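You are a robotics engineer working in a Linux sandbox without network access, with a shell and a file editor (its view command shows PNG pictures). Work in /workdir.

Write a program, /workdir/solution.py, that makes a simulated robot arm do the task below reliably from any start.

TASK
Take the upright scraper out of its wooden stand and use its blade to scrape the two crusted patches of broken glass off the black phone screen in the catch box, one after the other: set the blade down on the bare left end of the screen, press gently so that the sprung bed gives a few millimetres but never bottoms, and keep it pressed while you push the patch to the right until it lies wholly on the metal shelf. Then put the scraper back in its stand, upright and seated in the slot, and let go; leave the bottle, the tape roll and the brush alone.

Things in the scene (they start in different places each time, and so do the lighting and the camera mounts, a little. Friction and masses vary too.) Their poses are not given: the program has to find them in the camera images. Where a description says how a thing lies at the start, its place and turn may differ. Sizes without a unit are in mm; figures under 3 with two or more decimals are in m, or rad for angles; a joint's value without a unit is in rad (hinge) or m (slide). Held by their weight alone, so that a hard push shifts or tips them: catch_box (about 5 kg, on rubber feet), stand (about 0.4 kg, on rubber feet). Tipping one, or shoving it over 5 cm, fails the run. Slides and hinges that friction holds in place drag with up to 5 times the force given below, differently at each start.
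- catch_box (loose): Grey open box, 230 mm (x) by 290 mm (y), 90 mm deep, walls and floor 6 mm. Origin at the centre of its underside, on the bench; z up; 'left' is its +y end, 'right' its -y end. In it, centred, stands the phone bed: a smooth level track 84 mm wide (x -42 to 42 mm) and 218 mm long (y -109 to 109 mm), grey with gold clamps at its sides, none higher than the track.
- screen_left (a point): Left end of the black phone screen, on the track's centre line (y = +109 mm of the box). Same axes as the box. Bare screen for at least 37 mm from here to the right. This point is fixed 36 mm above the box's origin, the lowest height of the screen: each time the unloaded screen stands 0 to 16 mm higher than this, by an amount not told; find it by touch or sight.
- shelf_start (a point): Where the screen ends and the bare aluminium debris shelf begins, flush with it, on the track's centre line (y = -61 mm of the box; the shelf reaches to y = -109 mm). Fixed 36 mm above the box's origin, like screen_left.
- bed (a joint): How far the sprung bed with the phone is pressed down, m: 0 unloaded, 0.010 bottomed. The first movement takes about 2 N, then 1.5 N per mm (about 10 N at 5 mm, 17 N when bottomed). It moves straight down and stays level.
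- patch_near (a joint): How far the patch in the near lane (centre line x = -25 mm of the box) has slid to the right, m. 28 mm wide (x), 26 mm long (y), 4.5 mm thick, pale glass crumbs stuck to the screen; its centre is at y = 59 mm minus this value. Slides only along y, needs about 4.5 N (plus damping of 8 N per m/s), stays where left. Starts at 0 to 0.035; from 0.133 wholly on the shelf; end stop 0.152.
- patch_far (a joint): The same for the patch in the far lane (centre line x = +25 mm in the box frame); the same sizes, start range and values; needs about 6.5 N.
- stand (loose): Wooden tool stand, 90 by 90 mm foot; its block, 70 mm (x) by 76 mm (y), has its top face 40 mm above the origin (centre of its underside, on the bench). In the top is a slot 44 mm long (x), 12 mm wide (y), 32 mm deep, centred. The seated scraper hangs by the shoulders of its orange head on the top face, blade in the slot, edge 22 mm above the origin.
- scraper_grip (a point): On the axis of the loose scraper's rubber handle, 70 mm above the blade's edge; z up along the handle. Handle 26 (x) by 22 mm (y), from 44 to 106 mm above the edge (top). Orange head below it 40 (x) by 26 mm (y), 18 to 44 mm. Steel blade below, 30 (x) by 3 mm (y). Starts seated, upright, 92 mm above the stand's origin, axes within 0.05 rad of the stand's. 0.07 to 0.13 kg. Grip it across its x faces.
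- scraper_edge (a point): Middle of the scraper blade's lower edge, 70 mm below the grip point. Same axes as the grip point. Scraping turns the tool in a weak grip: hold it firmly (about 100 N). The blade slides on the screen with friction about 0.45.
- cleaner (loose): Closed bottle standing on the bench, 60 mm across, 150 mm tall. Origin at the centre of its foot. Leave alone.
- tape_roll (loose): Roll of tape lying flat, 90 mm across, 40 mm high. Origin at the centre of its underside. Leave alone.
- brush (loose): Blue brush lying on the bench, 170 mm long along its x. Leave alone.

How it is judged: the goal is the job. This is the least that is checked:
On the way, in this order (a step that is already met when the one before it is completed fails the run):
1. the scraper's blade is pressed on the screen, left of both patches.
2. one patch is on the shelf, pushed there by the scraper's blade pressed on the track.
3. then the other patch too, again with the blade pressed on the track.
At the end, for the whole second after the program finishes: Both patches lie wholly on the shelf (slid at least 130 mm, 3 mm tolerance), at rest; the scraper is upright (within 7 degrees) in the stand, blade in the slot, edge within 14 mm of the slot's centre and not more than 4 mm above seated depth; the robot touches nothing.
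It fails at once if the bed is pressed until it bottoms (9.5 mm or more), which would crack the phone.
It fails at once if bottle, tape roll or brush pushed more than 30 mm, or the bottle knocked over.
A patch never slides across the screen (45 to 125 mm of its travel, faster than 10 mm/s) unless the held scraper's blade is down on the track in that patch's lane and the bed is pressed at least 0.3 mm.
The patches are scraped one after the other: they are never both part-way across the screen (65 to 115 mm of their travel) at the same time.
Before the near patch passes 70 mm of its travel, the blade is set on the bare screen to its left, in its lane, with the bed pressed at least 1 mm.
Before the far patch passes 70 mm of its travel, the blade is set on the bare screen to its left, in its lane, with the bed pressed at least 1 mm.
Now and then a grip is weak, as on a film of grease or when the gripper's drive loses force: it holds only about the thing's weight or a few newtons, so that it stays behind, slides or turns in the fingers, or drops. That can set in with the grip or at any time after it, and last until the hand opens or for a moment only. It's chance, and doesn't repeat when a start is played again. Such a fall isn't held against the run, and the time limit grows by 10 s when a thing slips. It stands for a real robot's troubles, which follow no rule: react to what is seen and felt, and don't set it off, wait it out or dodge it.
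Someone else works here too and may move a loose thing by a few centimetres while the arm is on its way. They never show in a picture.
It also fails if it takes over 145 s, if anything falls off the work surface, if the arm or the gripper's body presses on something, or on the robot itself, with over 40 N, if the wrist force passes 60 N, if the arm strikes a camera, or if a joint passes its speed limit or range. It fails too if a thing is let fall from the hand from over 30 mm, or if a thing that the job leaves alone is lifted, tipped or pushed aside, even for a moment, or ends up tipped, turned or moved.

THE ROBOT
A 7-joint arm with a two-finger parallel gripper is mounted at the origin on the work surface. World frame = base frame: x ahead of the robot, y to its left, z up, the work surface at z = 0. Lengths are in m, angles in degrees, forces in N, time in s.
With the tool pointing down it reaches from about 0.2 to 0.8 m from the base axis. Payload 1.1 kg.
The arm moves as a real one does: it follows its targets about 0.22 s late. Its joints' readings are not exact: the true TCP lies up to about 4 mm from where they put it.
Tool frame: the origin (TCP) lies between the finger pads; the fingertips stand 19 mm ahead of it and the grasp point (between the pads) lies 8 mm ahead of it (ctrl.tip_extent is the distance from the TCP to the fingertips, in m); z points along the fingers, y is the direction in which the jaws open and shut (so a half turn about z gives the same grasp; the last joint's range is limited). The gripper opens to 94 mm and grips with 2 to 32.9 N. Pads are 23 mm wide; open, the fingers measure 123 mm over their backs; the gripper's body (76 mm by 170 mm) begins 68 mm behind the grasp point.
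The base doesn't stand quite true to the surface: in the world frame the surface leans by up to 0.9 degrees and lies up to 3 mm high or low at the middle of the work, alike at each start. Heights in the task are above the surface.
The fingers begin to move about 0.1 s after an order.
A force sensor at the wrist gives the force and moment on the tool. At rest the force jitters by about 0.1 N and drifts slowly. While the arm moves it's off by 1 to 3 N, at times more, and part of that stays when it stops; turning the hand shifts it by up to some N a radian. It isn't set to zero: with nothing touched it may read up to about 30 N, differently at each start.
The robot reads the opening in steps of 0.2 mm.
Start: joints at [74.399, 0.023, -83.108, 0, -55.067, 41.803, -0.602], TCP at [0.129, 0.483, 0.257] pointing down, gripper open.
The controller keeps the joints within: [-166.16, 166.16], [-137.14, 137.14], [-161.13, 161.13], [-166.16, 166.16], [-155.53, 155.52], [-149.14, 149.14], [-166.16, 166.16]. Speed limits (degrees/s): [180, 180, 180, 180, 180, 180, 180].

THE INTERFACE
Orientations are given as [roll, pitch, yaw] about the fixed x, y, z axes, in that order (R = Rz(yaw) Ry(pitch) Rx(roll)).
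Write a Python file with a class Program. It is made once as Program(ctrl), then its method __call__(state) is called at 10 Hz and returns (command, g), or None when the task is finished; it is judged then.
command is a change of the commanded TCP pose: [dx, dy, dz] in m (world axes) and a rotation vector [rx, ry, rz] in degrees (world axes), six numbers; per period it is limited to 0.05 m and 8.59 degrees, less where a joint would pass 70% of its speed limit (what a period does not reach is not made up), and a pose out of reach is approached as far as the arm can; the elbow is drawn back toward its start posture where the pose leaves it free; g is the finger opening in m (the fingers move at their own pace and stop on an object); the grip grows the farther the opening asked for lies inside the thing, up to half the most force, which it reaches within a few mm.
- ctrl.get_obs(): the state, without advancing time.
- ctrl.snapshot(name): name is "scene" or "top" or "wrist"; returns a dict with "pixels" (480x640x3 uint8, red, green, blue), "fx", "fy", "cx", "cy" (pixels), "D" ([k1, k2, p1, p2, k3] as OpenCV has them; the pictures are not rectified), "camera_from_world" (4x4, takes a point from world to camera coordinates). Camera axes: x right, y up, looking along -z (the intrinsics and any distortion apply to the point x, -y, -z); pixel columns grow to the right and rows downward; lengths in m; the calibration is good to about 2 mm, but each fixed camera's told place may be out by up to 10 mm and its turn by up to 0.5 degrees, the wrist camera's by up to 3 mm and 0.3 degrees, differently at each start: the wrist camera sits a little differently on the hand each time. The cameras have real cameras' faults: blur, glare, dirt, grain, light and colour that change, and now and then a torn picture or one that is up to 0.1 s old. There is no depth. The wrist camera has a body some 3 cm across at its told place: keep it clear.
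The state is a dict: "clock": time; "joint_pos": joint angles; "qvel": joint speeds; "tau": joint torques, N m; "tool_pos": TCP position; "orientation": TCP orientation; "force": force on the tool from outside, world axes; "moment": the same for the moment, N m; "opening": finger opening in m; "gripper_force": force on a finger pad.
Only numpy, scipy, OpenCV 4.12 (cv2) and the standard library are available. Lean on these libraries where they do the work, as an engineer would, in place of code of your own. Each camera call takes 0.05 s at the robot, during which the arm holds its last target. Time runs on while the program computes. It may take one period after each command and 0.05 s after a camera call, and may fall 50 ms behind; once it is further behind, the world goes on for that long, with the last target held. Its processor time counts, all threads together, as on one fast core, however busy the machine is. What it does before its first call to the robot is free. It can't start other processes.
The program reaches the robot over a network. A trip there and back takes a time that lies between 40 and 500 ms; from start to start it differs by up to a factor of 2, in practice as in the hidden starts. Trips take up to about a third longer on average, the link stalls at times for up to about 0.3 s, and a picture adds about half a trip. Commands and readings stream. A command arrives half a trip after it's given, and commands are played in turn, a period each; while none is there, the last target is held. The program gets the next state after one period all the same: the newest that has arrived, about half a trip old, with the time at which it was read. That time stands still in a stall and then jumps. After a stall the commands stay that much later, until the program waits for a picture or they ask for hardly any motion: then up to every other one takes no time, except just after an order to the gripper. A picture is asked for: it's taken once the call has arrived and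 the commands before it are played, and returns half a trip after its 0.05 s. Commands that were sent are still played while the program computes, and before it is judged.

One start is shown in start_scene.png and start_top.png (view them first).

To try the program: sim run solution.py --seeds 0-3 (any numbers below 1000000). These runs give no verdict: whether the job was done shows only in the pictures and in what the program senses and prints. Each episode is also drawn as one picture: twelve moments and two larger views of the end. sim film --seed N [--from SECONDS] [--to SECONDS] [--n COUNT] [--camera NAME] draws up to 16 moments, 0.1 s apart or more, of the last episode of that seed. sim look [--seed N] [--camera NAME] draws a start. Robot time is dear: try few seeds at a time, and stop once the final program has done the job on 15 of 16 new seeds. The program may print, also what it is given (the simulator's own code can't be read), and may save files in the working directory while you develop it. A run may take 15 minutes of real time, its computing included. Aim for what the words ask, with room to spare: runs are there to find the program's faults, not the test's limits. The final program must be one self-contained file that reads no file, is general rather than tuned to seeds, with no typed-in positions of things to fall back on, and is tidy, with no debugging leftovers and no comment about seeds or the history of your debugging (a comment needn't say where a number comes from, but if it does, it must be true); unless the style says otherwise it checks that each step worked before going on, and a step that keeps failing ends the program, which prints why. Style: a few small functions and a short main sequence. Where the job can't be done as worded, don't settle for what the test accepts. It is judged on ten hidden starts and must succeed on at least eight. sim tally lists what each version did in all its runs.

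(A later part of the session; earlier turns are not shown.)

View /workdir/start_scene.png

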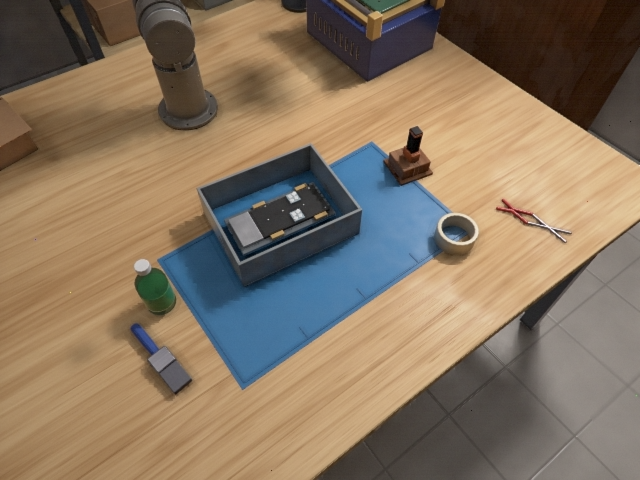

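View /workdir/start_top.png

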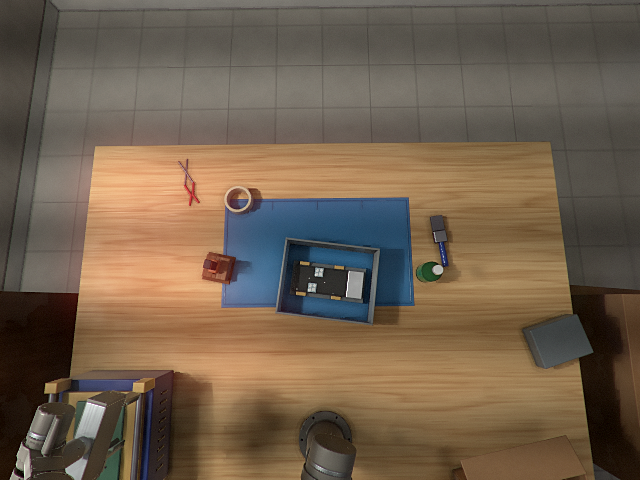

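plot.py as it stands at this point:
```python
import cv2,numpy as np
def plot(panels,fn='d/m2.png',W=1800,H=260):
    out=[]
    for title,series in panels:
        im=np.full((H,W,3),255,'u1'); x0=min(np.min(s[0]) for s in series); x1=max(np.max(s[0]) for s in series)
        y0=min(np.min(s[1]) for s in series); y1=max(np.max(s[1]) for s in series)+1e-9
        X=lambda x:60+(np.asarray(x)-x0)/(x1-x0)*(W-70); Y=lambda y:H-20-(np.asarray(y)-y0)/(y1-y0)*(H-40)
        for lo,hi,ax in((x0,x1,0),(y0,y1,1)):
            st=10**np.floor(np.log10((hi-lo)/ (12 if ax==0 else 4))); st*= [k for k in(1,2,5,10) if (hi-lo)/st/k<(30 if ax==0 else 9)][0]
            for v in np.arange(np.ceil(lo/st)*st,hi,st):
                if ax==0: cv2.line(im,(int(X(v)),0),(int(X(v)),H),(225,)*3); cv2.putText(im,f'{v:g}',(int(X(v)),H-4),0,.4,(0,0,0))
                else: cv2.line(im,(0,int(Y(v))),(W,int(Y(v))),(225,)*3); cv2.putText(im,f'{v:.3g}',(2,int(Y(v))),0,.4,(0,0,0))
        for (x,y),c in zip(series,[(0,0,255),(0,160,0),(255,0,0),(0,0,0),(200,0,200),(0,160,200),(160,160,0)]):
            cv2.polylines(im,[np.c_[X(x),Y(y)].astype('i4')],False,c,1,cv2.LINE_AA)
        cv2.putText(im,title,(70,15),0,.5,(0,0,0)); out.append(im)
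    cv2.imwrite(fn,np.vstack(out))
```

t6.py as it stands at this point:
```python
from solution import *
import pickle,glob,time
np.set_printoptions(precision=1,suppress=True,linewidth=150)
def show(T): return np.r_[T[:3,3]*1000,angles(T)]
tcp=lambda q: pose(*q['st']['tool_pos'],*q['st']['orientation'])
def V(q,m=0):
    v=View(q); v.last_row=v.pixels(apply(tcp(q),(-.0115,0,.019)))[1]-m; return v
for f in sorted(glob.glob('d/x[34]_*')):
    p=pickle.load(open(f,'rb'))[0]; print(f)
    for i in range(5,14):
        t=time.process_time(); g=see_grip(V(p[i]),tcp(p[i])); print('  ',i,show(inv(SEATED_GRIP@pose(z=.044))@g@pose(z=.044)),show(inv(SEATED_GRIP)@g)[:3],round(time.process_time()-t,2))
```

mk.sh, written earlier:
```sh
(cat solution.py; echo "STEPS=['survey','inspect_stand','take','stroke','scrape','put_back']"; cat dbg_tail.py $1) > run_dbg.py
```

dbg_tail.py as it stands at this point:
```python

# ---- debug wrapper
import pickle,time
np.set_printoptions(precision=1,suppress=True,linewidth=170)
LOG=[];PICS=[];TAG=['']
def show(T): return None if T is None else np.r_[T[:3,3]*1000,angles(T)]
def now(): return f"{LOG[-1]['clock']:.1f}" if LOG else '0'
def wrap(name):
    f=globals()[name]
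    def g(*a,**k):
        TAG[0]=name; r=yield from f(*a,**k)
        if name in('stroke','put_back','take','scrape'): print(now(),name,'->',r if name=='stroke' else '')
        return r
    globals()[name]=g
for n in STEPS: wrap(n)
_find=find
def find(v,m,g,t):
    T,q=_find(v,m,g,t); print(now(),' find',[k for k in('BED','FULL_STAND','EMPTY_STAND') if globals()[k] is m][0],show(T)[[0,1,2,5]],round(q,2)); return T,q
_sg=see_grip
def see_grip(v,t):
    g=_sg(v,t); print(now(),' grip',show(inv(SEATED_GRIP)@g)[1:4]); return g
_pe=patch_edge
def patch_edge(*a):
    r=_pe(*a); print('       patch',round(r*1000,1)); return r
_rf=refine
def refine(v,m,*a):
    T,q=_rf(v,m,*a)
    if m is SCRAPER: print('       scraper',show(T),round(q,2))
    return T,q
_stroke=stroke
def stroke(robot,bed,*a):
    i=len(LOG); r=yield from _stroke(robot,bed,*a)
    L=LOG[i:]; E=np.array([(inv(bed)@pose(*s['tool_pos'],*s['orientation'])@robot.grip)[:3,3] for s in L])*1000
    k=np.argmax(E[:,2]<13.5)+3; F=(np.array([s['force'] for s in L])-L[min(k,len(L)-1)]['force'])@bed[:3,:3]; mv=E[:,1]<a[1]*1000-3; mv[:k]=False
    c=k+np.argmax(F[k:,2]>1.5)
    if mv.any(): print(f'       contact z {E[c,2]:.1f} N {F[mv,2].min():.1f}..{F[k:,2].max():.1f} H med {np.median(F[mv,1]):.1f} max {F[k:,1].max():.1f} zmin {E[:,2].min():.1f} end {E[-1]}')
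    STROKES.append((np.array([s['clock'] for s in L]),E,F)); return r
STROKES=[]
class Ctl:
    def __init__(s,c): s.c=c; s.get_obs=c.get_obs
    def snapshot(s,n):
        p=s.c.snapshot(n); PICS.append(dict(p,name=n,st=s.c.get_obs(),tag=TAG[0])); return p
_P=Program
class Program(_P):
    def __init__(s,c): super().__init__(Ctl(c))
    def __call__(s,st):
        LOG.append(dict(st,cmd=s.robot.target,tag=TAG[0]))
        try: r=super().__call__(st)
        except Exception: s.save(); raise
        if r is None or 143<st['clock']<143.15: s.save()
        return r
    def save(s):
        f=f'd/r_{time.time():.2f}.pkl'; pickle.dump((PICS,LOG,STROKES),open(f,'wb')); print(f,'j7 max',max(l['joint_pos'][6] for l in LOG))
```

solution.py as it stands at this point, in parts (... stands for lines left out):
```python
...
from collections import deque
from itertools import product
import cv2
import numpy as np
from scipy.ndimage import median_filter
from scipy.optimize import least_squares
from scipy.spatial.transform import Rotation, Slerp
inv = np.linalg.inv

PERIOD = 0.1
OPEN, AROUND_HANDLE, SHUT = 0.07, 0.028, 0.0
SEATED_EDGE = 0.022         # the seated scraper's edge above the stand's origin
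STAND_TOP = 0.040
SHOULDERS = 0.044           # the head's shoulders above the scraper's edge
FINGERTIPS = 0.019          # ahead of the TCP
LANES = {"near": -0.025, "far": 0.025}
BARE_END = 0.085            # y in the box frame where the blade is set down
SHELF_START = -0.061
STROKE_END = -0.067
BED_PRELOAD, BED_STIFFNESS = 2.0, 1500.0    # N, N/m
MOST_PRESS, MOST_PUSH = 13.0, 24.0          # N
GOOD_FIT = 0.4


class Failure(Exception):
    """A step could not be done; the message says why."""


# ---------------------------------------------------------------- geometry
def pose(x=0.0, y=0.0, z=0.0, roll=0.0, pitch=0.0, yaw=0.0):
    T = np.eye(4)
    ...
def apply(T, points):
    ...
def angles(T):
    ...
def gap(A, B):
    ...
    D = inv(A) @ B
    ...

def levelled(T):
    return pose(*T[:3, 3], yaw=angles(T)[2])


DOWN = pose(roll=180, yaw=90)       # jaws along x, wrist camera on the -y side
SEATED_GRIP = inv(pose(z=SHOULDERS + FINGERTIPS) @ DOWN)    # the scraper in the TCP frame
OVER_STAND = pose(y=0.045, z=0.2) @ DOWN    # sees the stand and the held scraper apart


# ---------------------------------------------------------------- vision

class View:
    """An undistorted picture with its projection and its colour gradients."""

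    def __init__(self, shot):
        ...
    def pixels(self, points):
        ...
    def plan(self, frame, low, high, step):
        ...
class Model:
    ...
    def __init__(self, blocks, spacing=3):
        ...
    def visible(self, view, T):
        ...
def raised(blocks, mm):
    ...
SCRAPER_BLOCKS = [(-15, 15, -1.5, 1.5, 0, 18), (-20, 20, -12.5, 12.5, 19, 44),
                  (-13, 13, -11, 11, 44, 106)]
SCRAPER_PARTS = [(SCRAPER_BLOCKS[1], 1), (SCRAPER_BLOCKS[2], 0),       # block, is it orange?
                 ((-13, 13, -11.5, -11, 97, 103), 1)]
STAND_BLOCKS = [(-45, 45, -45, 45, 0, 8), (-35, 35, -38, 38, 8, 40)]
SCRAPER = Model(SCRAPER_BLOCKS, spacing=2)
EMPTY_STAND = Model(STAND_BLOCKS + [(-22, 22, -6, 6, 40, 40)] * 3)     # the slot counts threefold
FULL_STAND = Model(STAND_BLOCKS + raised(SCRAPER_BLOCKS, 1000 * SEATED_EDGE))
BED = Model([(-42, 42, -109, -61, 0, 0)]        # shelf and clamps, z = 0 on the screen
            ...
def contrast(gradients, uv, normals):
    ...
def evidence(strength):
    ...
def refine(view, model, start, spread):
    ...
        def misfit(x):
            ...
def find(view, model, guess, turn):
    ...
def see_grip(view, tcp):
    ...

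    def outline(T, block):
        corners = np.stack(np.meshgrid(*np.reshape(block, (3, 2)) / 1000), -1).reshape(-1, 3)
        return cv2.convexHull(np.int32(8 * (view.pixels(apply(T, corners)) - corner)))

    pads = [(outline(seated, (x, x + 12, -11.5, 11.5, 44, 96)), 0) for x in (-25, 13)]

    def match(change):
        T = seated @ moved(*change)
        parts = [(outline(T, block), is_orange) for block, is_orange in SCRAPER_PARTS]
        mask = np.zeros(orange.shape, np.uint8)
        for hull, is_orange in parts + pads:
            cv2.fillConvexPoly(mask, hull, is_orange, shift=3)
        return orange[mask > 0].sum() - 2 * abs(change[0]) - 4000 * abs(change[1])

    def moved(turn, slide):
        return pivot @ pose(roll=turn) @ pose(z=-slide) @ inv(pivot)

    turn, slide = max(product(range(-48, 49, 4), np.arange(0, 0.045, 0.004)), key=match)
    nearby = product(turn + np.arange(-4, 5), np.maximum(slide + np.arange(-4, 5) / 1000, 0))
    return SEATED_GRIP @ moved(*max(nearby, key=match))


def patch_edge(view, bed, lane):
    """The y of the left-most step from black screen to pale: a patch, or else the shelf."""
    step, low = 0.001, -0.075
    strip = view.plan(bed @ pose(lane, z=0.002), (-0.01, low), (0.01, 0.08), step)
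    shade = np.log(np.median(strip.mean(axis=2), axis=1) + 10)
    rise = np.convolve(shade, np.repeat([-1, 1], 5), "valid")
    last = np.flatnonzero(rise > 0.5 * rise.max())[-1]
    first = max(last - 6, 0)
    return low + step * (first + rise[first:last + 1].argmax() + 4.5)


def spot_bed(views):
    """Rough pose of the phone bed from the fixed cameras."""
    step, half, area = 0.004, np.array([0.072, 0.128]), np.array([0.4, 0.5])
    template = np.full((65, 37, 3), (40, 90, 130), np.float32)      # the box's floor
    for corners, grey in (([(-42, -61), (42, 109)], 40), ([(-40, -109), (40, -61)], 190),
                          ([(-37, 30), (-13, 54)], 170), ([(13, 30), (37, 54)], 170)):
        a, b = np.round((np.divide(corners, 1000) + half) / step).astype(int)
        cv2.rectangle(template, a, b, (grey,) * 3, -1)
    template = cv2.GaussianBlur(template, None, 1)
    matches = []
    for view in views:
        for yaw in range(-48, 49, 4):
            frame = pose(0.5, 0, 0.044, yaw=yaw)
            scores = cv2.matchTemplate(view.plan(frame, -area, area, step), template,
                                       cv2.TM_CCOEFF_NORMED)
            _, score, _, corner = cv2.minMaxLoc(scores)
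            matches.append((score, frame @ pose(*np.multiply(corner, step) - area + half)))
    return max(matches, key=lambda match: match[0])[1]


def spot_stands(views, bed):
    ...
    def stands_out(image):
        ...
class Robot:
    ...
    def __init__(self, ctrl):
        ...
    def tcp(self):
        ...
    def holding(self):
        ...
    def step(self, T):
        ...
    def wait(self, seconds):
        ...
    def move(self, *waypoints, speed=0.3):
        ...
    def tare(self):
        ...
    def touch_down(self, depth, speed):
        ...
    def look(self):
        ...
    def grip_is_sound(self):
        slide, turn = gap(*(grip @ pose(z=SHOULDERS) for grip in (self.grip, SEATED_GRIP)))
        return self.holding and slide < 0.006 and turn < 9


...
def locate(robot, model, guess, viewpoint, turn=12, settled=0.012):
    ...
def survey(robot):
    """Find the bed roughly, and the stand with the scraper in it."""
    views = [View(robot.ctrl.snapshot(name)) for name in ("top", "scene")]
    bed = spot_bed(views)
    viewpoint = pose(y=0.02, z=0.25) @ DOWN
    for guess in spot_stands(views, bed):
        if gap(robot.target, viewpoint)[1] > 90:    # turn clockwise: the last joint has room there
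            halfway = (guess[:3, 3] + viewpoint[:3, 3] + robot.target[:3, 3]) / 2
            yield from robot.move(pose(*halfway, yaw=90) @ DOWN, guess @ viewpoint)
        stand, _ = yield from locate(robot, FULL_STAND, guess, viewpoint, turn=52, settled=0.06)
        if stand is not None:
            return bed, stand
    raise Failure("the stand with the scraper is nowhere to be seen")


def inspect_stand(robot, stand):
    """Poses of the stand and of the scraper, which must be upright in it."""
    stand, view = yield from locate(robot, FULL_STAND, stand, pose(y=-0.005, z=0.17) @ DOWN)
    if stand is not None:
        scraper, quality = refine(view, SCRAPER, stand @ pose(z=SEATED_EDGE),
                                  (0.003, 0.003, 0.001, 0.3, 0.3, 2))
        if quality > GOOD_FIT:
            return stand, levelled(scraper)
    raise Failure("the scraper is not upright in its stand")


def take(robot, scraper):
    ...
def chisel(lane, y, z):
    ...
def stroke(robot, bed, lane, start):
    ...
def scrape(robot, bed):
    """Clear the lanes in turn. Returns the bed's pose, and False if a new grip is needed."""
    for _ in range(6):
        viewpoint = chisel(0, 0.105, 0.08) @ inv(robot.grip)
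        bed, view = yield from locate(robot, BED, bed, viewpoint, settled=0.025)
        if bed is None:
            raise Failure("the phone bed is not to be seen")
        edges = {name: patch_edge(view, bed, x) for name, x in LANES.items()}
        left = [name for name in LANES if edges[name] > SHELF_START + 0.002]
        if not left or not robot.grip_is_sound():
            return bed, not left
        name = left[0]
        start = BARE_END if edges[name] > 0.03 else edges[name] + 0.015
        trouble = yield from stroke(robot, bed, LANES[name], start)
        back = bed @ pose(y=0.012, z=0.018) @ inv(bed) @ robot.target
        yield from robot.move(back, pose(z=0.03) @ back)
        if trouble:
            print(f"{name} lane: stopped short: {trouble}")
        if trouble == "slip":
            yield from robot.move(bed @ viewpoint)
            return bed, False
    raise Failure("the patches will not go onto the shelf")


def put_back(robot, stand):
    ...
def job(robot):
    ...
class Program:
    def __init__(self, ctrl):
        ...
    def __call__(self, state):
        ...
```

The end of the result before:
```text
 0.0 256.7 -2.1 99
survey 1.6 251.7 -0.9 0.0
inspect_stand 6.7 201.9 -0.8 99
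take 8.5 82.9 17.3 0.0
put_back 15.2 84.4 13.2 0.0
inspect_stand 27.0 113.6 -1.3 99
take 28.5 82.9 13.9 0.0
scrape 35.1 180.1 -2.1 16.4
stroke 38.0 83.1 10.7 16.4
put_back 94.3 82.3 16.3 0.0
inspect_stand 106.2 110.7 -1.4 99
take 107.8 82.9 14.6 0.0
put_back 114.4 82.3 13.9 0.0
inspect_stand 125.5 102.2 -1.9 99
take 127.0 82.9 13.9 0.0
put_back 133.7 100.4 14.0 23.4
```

```bash
cd /workdir; cat > t8.py <<'E'
import pickle,glob,sys,numpy as np
from plot import *
from solution import *
p,l,S=pickle.load(open(sorted(glob.glob('d/r_*'))[int(sys.argv[1])],'rb')); a,b=map(float,sys.argv[2:4])
l=[s for s in l if a<s['clock']<b]; t=np.array([s['clock'] for s in l]); g=lambda k:np.array([s[k] for s in l])
C=(g('cmd')@SEATED_GRIP)[:,:3,3]*1000; E=np.array([(pose(*s['tool_pos'],*s['orientation'])@SEATED_GRIP)[:3,3] for s in l])*1000; F=g('force')-g('force')[0]
q=g('joint_pos'); tau=g('tau')
plot([('z cmd read',[(t,C[:,2]),(t,E[:,2])]),('y',[(t,C[:,1]),(t,E[:,1])]),('F',[(t,F[:,i]) for i in range(3)]),('qvel r g b k m y',[(t,g('qvel')[:,i]) for i in range(6)]),('tau',[(t,tau[:,i]-tau[0,i]) for i in range(6)])],H=260)
E
python3 t8.py 1 44 52.5; cp d/m2.png d/m3.png; python3 t8.py 1 60 72
```

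View /workdir/d/m3.png

View /workdir/d/m2.png

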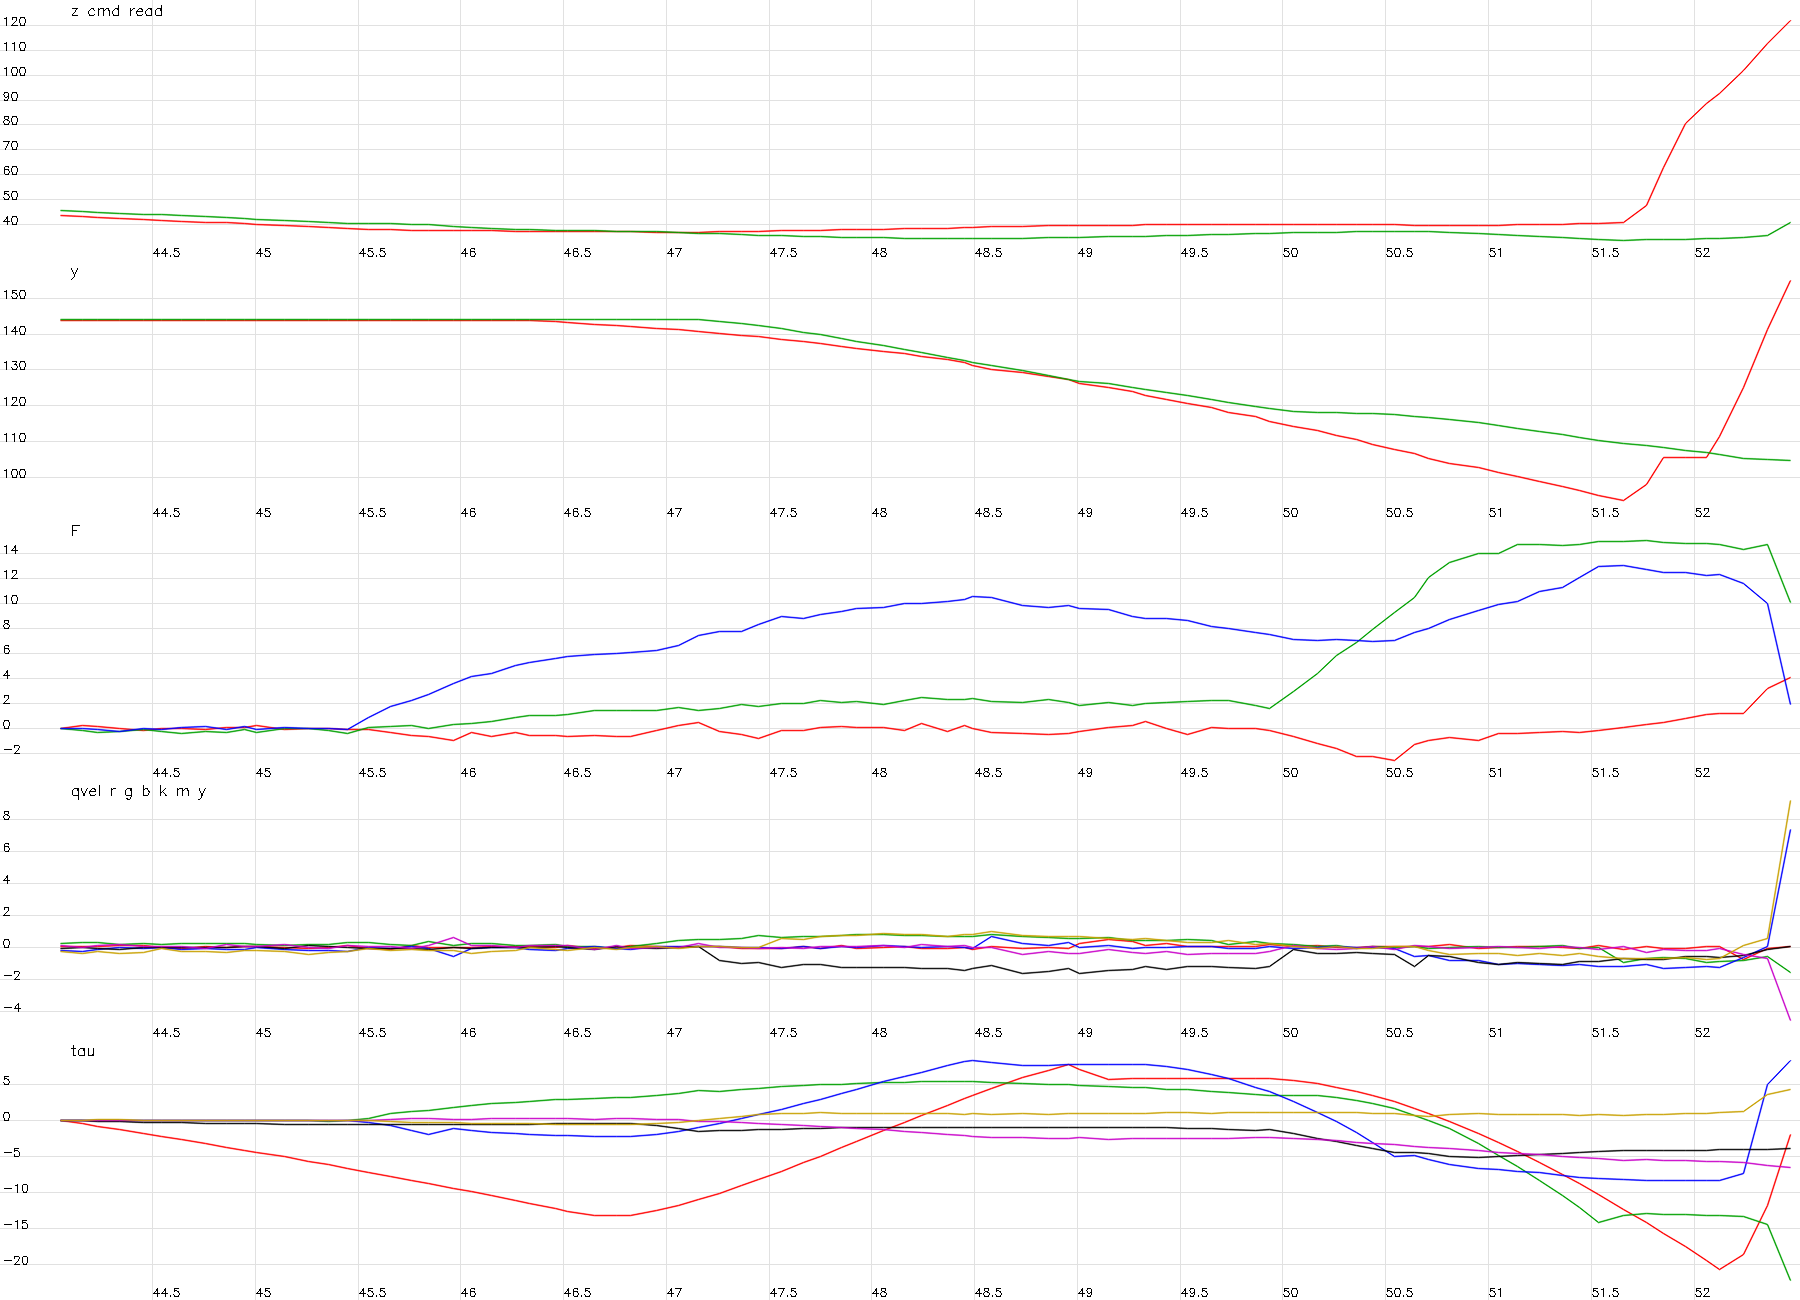

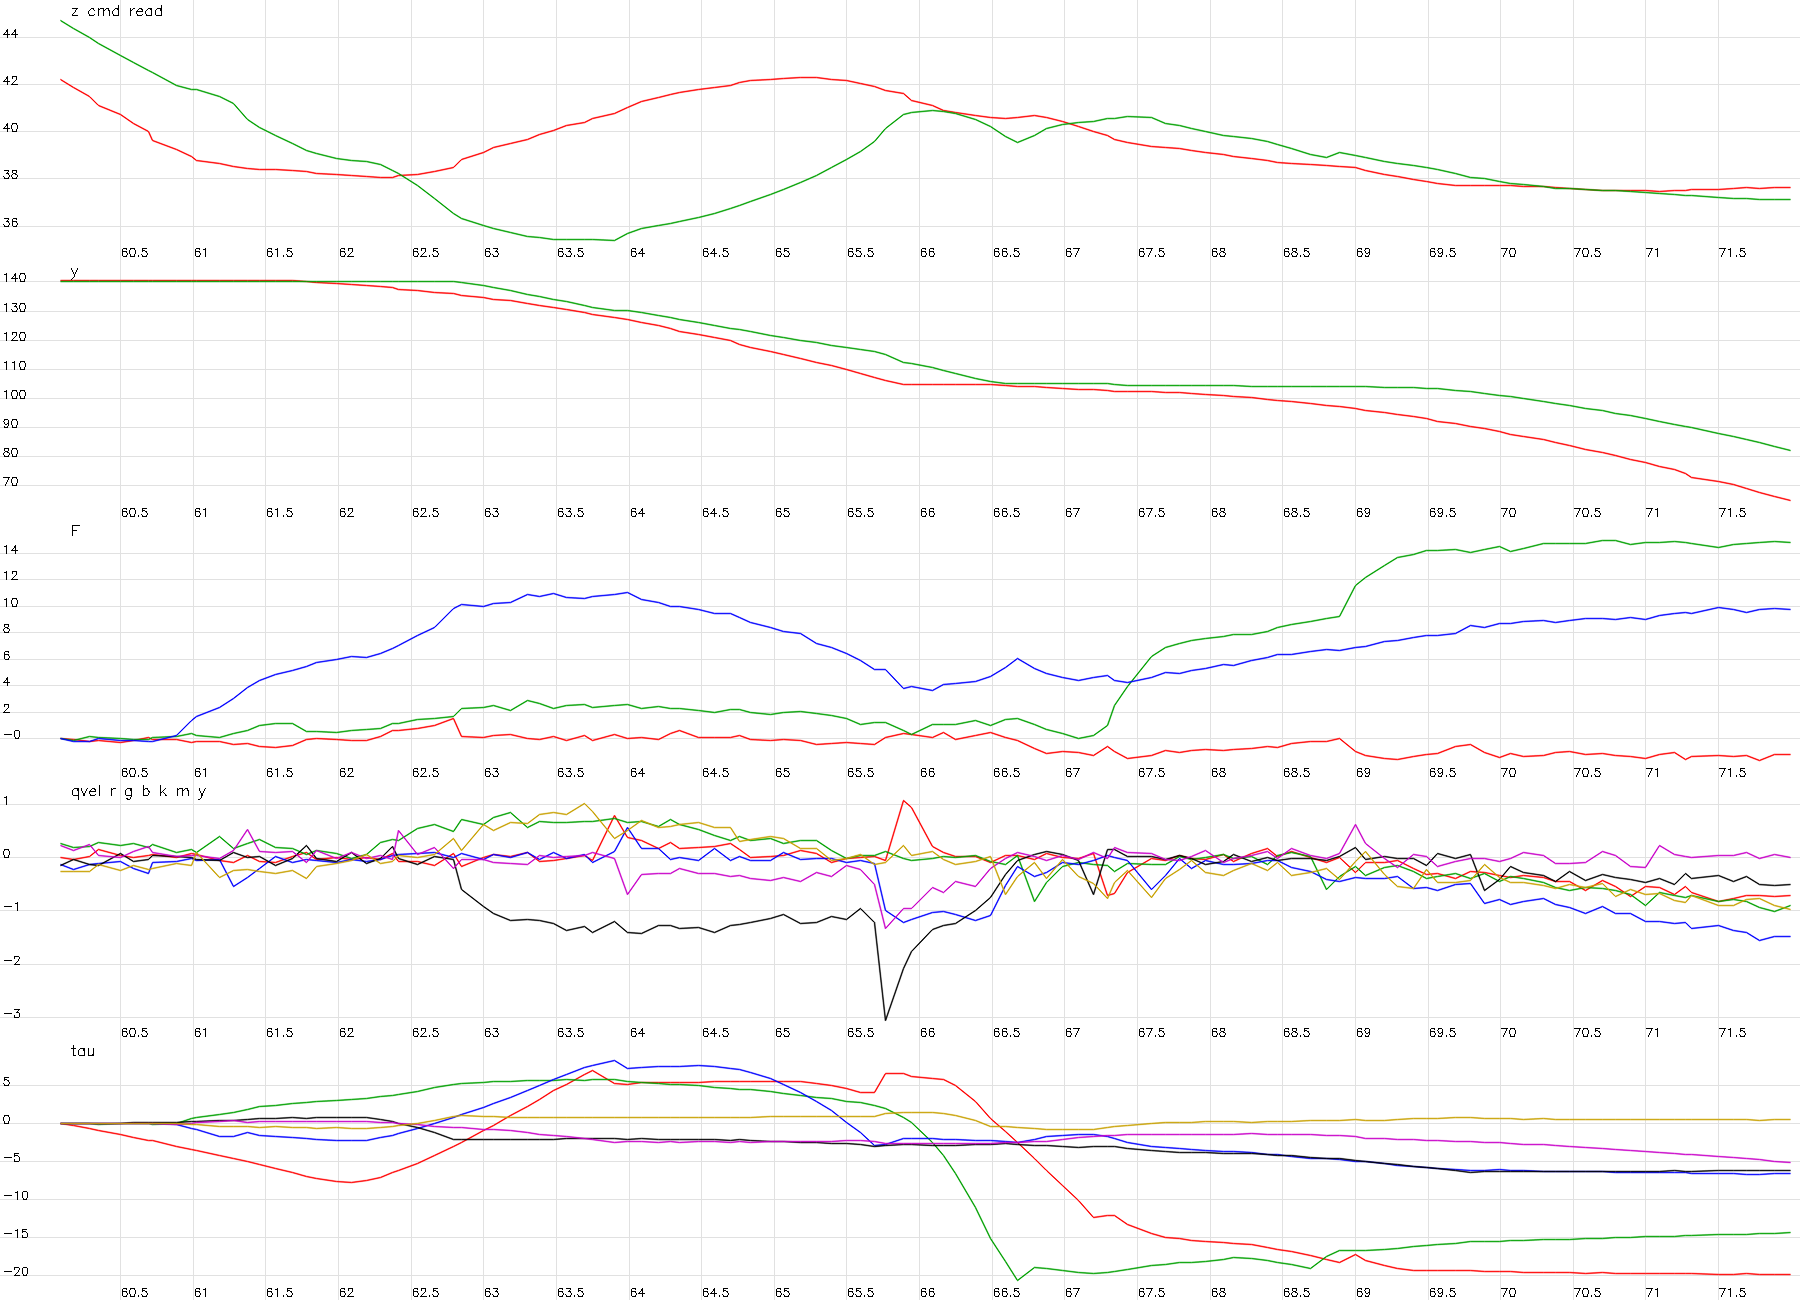

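```bash
cd /workdir; python3 - <<'E'
s=open('solution.py').read()
def rep(a,b):
    global s
    assert a in s,a
    s=s.replace(a,b)
def between(a,b,new):
    global s
    i=s.index(a); j=s.index(b,i); s=s[:i]+new+s[j:]
rep("BARE_END = 0.085            # y in the box frame where the blade is set down\n","BARE_END = 0.077            # a y of the box frame that is always bare screen\n")
rep("STROKE_END = -0.067","STROKE_END = -0.068")
rep("OVER_STAND = pose(y=0.045, z=0.2) @ DOWN    # sees the stand and the held scraper apart\n","OVER_STAND = pose(y=0.06, z=0.19) @ DOWN    # puts the wrist camera above the slot\n")
between("    def match(change):","def patch_edge",'''    def moved(turn, slide, offset):
        return pivot @ pose(y=offset / 1000, roll=turn) @ pose(z=-slide / 1000) @ inv(pivot)

    def match(change):
        T = seated @ moved(*change)
        parts = [(outline(T, block), is_orange) for block, is_orange in SCRAPER_PARTS]
        mask = np.zeros(orange.shape, np.uint8)
        for hull, is_orange in parts + pads:
            cv2.fillConvexPoly(mask, hull, is_orange, shift=3)
        return orange[mask > 0].sum() - np.abs(change) @ (2, 8, 10)     # prefer a small change

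    turn, slide, _ = max(product(range(-48, 49, 4), range(0, 45, 4), [0]), key=match)
    nearby = product(range(turn - 4, turn + 5), range(max(slide - 12, 0), slide + 5, 2),
                     range(-4, 5))
    return SEATED_GRIP @ moved(*max(nearby, key=match))


''')
between("def patch_edge","def spot_bed",'''def pale_edge(view, bed, x):
    """The y of the left-most step from black screen to pale: a patch, or else the shelf."""
    step, low = 0.001, -0.075
    strip = view.plan(bed @ pose(x, z=0.002), (-0.008, low), (0.008, 0.08), step)
    shade = np.median(strip.mean(axis=2), axis=1)
    rise = np.convolve(shade, np.repeat([-1, 1], 5), "valid")
    last = np.flatnonzero(rise > 0.4 * rise.max())[-1]
    first = max(last - 6, 0)
    return low + step * (first + rise[first:last + 1].argmax() + 4.5)


''')
rep("slide < 0.006 and turn < 9","slide < 0.007 and turn < 10")
between("def inspect_stand","class Program",'''def locate_stand(robot, model, stand):
    """Like locate, but keeps the stand's height, which a picture does not tell well."""
    found, view = yield from locate(robot, model, stand, OVER_STAND, settled=0.02)
    if found is None:
        raise Failure("the stand is not to be seen")
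    return pose(*found[:2, 3], stand[2, 3], yaw=angles(found)[2]), found, view


def inspect_stand(robot, stand):
    """Poses of the stand and of the scraper, which must be upright in it."""
    stand, seen, view = yield from locate_stand(robot, FULL_STAND, stand)
    scraper, quality = refine(view, SCRAPER, seen @ pose(z=SEATED_EDGE),
                              (0.003, 0.003, 0.001, 0.1, 0.1, 2))
    if quality < SURE_FIT:
        raise Failure("the scraper is not upright in its stand")
    x, y, _ = apply(scraper, (0, 0, SHOULDERS))
    return stand, pose(x, y, stand[2, 3] + SEATED_EDGE, yaw=angles(scraper)[2])


def take(robot, stand, scraper):
    """Grip the handle across its x faces, fingertips on the head's shoulders, and lift.

    Returns the stand's pose with its height as felt."""
    hand = scraper @ inv(SEATED_GRIP)
    yield from robot.move(pose(z=0.085) @ hand, pose(z=0.012) @ hand, speed=0.2)
    yield from robot.wait(0.2)
    robot.fingers = AROUND_HANDLE
    if (yield from robot.touch_down(depth=0.026, speed=0.006)):
        stand = pose(z=robot.tcp[2, 3] - hand[2, 3]) @ stand
        yield from robot.wait(0.2)
        robot.fingers = SHUT
    else:
        robot.fingers = OPEN
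    yield from robot.wait(0.7)
    yield from robot.move(pose(z=0.09) @ hand, stand @ OVER_STAND, speed=0.2)
    yield from robot.look()
    return stand


def steepest_lean(y):
    """How far the scraper may lean back at y before the fingers come near the box's rim."""
    to_wall, to_rim, room = 0.139 - y, 0.059, 0.015
    lean = np.arccos(room / np.hypot(to_wall, to_rim)) - np.arctan2(to_rim, to_wall)
    return min(np.degrees(lean), 39)


def stroke(robot, bed, lane, start):
    """Press the blade on the screen and push toward the shelf under force control.

    Returns None at the end of the lane, or the reason for stopping short."""
    hand = pose(roll=-steepest_lean(start)) @ inv(robot.grip)
    y, z = start, 0.009
    yield from robot.move(bed @ pose(lane, y, z) @ hand, speed=0.15)
    zero = yield from robot.tare()
    unseen = deque(maxlen=8)    # height changes that the late readings do not show yet
    screen, speed = None, 0.0
    while robot.holding:
        _, push, press = (robot.state["force"] - zero) @ bed[:3, :3]
        edge = (inv(bed) @ robot.tcp @ robot.grip)[:3, 3]
        if edge[1] < STROKE_END:
            return None
        if press > MOST_PRESS or push > MOST_PUSH:
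            return f"too much force ({press:.0f} N down, {push:.0f} N along)"
        if z < -0.025 or y < STROKE_END - 0.04:
            return "the blade does not follow"

        # The unloaded screen's height, as felt, stays put unless the scraper turns.
        felt = edge[2] + max(press - BED_PRELOAD, 0) / BED_STIFFNESS
        if y == start and (screen is None or press < 0.8):
            screen = felt if press > 1.5 else None
        elif abs(felt - screen) > 0.004:
            return WEAK_GRIP if press < 5 else "the scraper turned"
        else:
            screen += np.clip(felt - screen, -0.003 * speed, 0.003 * speed)

        # A harder push calls for a harder press, to keep the load along the scraper.
        wanted = np.interp(push, (3, 13), (7.5, 9.5))
        unseen.append(0.2 * ((press - wanted) / BED_STIFFNESS - sum(unseen)))
        z += unseen[-1]
        # Start gently: the hand's height wanders while sticking joints break loose.
        speed = min(np.interp(start - y, (0.009, 0.03), (0.004, 0.014)),
                    0.003 + 0.6 * (edge[1] - STROKE_END)) * (press > 4)
        y -= speed * PERIOD
        yield robot.step(bed @ pose(lane, y, z) @ hand)
    return WEAK_GRIP


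def scrape(robot, bed):
    """Clear the lanes in turn. Returns the bed's pose, and False if a new grip is needed."""
    trouble = None
    for _ in range(6):
        viewpoint = pose(y=0.105, z=0.085, roll=-33) @ inv(robot.grip)
        bed, view = yield from locate(robot, BED, bed, viewpoint, settled=0.025)
        if bed is None:
            raise Failure("the phone bed is not to be seen")
        shelf = pale_edge(view, bed, 0)
        patches = [(x, y) for x in LANES if (y := pale_edge(view, bed, x)) > shelf + 0.0025]
        if not patches or trouble == WEAK_GRIP or not robot.grip_is_sound():
            return bed, not patches
        lane, start = patches[0][0], patches[0][1] + 0.012
        if start > 0.04:        # not yet moved: begin at the left end, left of both patches
            start = max(BARE_END, *(y + 0.009 for _, y in patches))
        trouble = yield from stroke(robot, bed, lane, start)
        if trouble:
            print(f"stroke stopped short: {trouble}")
        back = bed @ pose(y=0.012, z=0.018) @ inv(bed) @ robot.target
        yield from robot.move(back, pose(z=0.03) @ back)
    raise Failure("the patches will not go onto the shelf")


def put_back(robot, stand):
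    """Lower the blade into the slot until the head rests on the stand, then let go."""
    for offset in (0, 0.005, -0.005, 0.01, -0.01):
        stand, _, _ = yield from locate_stand(robot, EMPTY_STAND, stand)
        if not robot.holding:
            break
        above = stand @ pose(y=offset, z=STAND_TOP + 0.005) @ inv(robot.grip)
        yield from robot.move(pose(z=0.03) @ above, above, speed=0.2)
        felt = yield from robot.touch_down(depth=0.033, speed=0.008)
        edge = (inv(stand) @ robot.tcp @ robot.grip)[2, 3]
        if felt and edge < (SEATED_EDGE + STAND_TOP) / 2:
            yield from robot.move(pose(z=0.002) @ robot.tcp)
            break
        yield from robot.move(pose(z=0.03) @ above, speed=0.2)
    else:
        raise Failure("the blade will not go into the slot")
    robot.fingers = OPEN
    yield from robot.wait(0.7)
    yield from robot.move(pose(z=0.085) @ robot.target, speed=0.2)
    return stand


def job(robot):
    bed, stand = yield from survey(robot)
    stand, scraper = yield from inspect_stand(robot, stand)
    for _ in range(5):
        stand = yield from take(robot, stand, scraper)
        done = False
        if robot.grip_is_sound():
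            bed, done = yield from scrape(robot, bed)
        if robot.holding:
            stand = yield from put_back(robot, stand)
        robot.fingers = OPEN
        stand, scraper = yield from inspect_stand(robot, stand)
        if done:
            print("done: both patches are on the shelf and the scraper is in its stand")
            return
        print("the scraper slipped: taking a new grip")
    raise Failure("the scraper keeps slipping")


''')
rep('LANES = {"near": -0.025, "far": 0.025}','LANES = (-0.025, 0.025)')
rep("SHELF_START = -0.061\n","")
rep("GOOD_FIT = 0.4\n",'GOOD_FIT, SURE_FIT = 0.4, 0.5\nWEAK_GRIP = "the grip is weak"\n')
rep("viewpoint = pose(y=0.02, z=0.25) @ DOWN","viewpoint = pose(y=0.05, z=0.25) @ DOWN")
rep("            return bed, stand\n","            return bed, pose(*stand[:2, 3], yaw=angles(stand)[2])\n")
open('solution.py','w').write(s)
d=open('dbg_tail.py').read().replace('patch_edge','pale_edge').replace("print('       patch',round(r*1000,1))","print('       edge',a[2],round(r*1000,1))").replace("k=np.argmax(E[:,2]<13.5)+3","k=np.argmax(E[:,2]<10.5)+5").replace("print(now(),' grip',show(inv(SEATED_GRIP)@g)[1:4])","print(now(),' grip y,z,roll',show(inv(SEATED_GRIP@pose(z=.048))@g@pose(z=.048))[1:4])").replace("r if name=='stroke' else ''","r if name=='stroke' else show(r)[2] if name=='take' else ''")
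open('dbg_tail.py','w').write(d)
E
cat > t6.py <<'E'
from solution import *
import pickle,glob,time
np.set_printoptions(precision=0,suppress=True,linewidth=150)
def show(T): return np.r_[T[:3,3]*1000,angles(T)]
tcp=lambda q: pose(*q['st']['tool_pos'],*q['st']['orientation'])
for f in sorted(glob.glob('d/x[34]_*'))+sorted(glob.glob('d/r_*')):
    p=pickle.load(open(f,'rb'))[0]; print(f)
    for i,q in enumerate(p):
        if q['st']['opening']<.03 and i>3: t=time.process_time(); g=see_grip(View(q),tcp(q)); print(i,show(inv(SEATED_GRIP@pose(z=.048))@g@pose(z=.048))[1:4],end='; ')
    print(time.process_time()-t)
E
python3 t6.py; sh mk.sh; sim run run_dbg.py --seeds 3,39
```

```text
d/x3_1799216476.70.pkl
4 [-2. -6. -8.]; 5 [-2. -6. -8.]; 6 [  1. -12.  -2.]; 7 [  1. -12.  -3.]; 8 [-2. -6. -5.]; 9 [ 4.  0. 23.]; 10 [ 4.  0. 23.]; 11 [ 2. -2. 52.]; 12 [ 2. -1. 52.]; 13 [ 0.  0. 51.]; 0.689452824
d/x4_1799216729.02.pkl
4 [ 0.  0. -4.]; 5 [ 2. -2. -7.]; 6 [ 2. -2. -2.]; 7 [ 1.  0. -1.]; 8 [  1.   0. -11.]; 9 [ -2.  -4. -16.]; 10 [ -1.  -2. -12.]; 11 [ -1.  -2. -14.]; 12 [ -4.  -8. -16.]; 13 [ -2.  -6. -13.]; 0.9366440469999979
d/x4_1799217102.20.pkl
4 [ 1.  0. -7.]; 5 [ 2. -2. -7.]; 6 [ 3. -4. -3.]; 7 [ 1. -0. -3.]; 8 [ 1.  0. -4.]; 9 [1. 0. 2.]; 10 [ 2. -4.  7.]; 11 [ 1. -0.  3.]; 12 [1. 0. 9.]; 13 [1. 0. 9.]; 0.5391899889999969
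d/r_1799217834.19.pkl
4 [-4. -2.  3.]; 5 [-4. -0.  3.]; 0.8301181270000022
d/r_1799218106.09.pkl
4 [ -2. -12.   0.]; 5 [ -2. -10.   0.]; 7 [ 1. -6.  0.]; 8 [-1.  0. -1.]; 9 [ 1. -2.  1.]; 10 [ 0. -2.  3.]; 11 [-1. -2.  1.]; 13 [-2. -2. -1.]; 14 [-1. -6.  0.]; 16 [-4.  0.  0.]; 17 [-3.  0.  1.]; 18 [-4. -2.  0.]; 1.0904270309999973
seed 3: ran (154.52 s, 3.62 s of it while the program computed)
  peaks (forces smoothed over 0.04 s; joint_speed as a share of its limit): {'wrist_N': 19.19, 'joint_speed': 0.47}; upsets: ['catch_box was moved 25 mm at 10.0 s']
  printed:
    5.6  find FULL_STAND [572.1 236.5   4.5 -19.9] 0.71
    7.6  find FULL_STAND [572.2 237.2   1.2 -19.9] 0.65
           scraper [573.7 236.1  15.1   0.   -0.6 -20.7] 0.68
    16.2  grip y,z,roll [-0.1 -4.  -1. ]
    16.2 take -> -0.05176891019917362
    19.0  grip y,z,roll [ 0. -2.  0.]
    19.0  find BED [472.6 -11.8  47.7   2.2] 0.79
    20.7  grip y,z,roll [-0.1 -4.  -2. ]
    20.7  find BED [472.3 -10.8  49.4   2.3] 0.79
           edge 0 -58.5
           edge -0.025 48.5
           edge 0.025 43.5
    35.1 stroke -> too much force (13 N down, 10 N along)
           contact z -4.9 N 7.9..13.0 H med 1.7 max 10.7 zmin -11.0 end [-23.7  37.   -8.6]
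    stroke stopped short: too much force (13 N down, 10 N along)
    36.6  grip y,z,roll [ 0.  0. 24.]
    36.6  find BED [472.2 -10.9  49.4   2.3] 0.8
           edge 0 -58.5
           edge -0.025 48.5
           edge 0.025 43.5
    36.6 scrape -> 
    39.3  grip y,z,roll [-38.8 -29.6 -52. ]
    39.3  find EMPTY_STAND [571.7 237.    3.7 -19.8] 0.73
    50.2  grip y,z,roll [-38.7 -27.1 -52. ]
    50.2  find EMPTY_STAND [571.9 236.8   3.7 -19.7] 0.73
    61.2  grip y,z,roll [ 0.9 -1.8 27. ]
    61.2  find EMPTY_STAND [571.8 237.2   4.3 -19.7] 0.74
    67.7  grip y,z,roll [ 4.8 -7.1 28. ]
    67.7  find EMPTY_STAND [572.  236.9   3.3 -19.4] 0.72
    77.3 put_back -> 
    78.5  find FULL_STAND [572.1 238.4   3.1 -19.7] 0.63
           scraper [572.  241.8  18.3  -0.3  -0.3 -18.8] 0.65
    the scraper slipped: taking a new grip
    87.2  grip y,z,roll [2. 0. 0.]
    87.2 take -> -0.08112233439566685
    89.9  grip y,z,roll [2. 0. 0.]
    89.9  find BED [472.3 -10.8  49.3   2.3] 0.79
           edge 0 -59.5
           edge -0.025 48.5
           edge 0.025 43.5
    112.9 stroke -> None
           contact z -7.5 N 7.8..11.0 H med 14.0 max 14.7 zmin -13.9 end [-24.  -68.4 -12. ]
    114.8  grip y,z,roll [1. 0. 0.]
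    114.8  find BED [472.3 -10.8  49.3   2.3] 0.78
           edge 0 -59.5
           edge -0.025 -59.5
           edge 0.025 43.5
    137.8 stroke -> None
           contact z -6.1 N 7.6..11.0 H med 14.1 max 14.7 zmin -12.7 end [ 26.3 -68.6 -10.7]
    139.8  grip y,z,roll [1. 0. 0.]
    139.8  find BED [472.3 -10.8  49.1   2.3] 0.76
           edge 0 -59.5
           edge -0.025 -59.5
           edge 0.025 -58.5
    139.8 scrape -> 
    142.4  grip y,z,roll [2. 0. 0.]
    142.4  find EMPTY_STAND [572.5 238.5   3.7 -19.2] 0.73
    151.0 put_back -> 
    152.0  find FULL_STAND [572.7 238.5   1.4 -20.3] 0.64
           scraper [573.9 238.4  16.9   0.   -0.  -19. ] 0.66
    done: both patches are on the shelf and the scraper is in its stand
    d/r_1799218927.76.pkl j7 max 141.29072293123468
seed 39: ran (83.99 s, 1.59 s of it while the program computed)
  peaks (forces smoothed over 0.04 s; joint_speed as a share of its limit): {'wrist_N': 19.41, 'joint_speed': 0.33}
  printed:
    5.6  find FULL_STAND [452.2 414.9 -10.5 -15.9] 0.52
    7.6  find FULL_STAND [452.2 415.1  -9.2 -15.6] 0.46
           scraper [452.1 415.1  14.7  -0.3   1.1 -16.2] 0.53
    16.8  grip y,z,roll [0. 0. 1.]
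    16.8 take -> -1.8064284926180423
    19.9  grip y,z,roll [ 1.  0. -1.]
    19.9  find BED [571.6  54.7  45.7  -6.6] 0.81
           edge 0 -58.5
           edge -0.025 60.5
           edge 0.025 60.5
    42.8 stroke -> None
           contact z -5.1 N 8.4..12.1 H med 14.0 max 14.6 zmin -12.3 end [-24.4 -68.1  -9.8]
    44.8  grip y,z,roll [1. 0. 0.]
    44.8  find BED [571.3  54.2  45.7  -6.5] 0.81
           edge 0 -59.5
           edge -0.025 -58.5
           edge 0.025 61.5
    67.0 stroke -> None
           contact z -4.0 N 9.2..12.3 H med 14.1 max 14.6 zmin -11.7 end [ 26.5 -68.2  -8.9]
    69.0  grip y,z,roll [1. 0. 1.]
    69.0  find BED [571.3  54.3  45.6  -6.6] 0.79
           edge 0 -58.5
           edge -0.025 -58.5
           edge 0.025 -58.5
    69.0 scrape -> 
    72.1  grip y,z,roll [1. 0. 4.]
    72.1  find EMPTY_STAND [453.1 414.7  -4.9 -15.7] 0.54
    80.6 put_back -> 
    81.6  find FULL_STAND [452.9 414.6  -8.4 -16. ] 0.5
           scraper [452.  415.3  13.4  -0.5  -0.4 -16. ] 0.73
    done: both patches are on the shelf and the scraper is in its stand
    d/r_1799218767.81.pkl j7 max 150.7252490495275
seed 3 drawn, picture: /workdir/pics/film_19_3.png
seed 39 drawn, picture: /workdir/pics/film_19_39.png
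2 run
```

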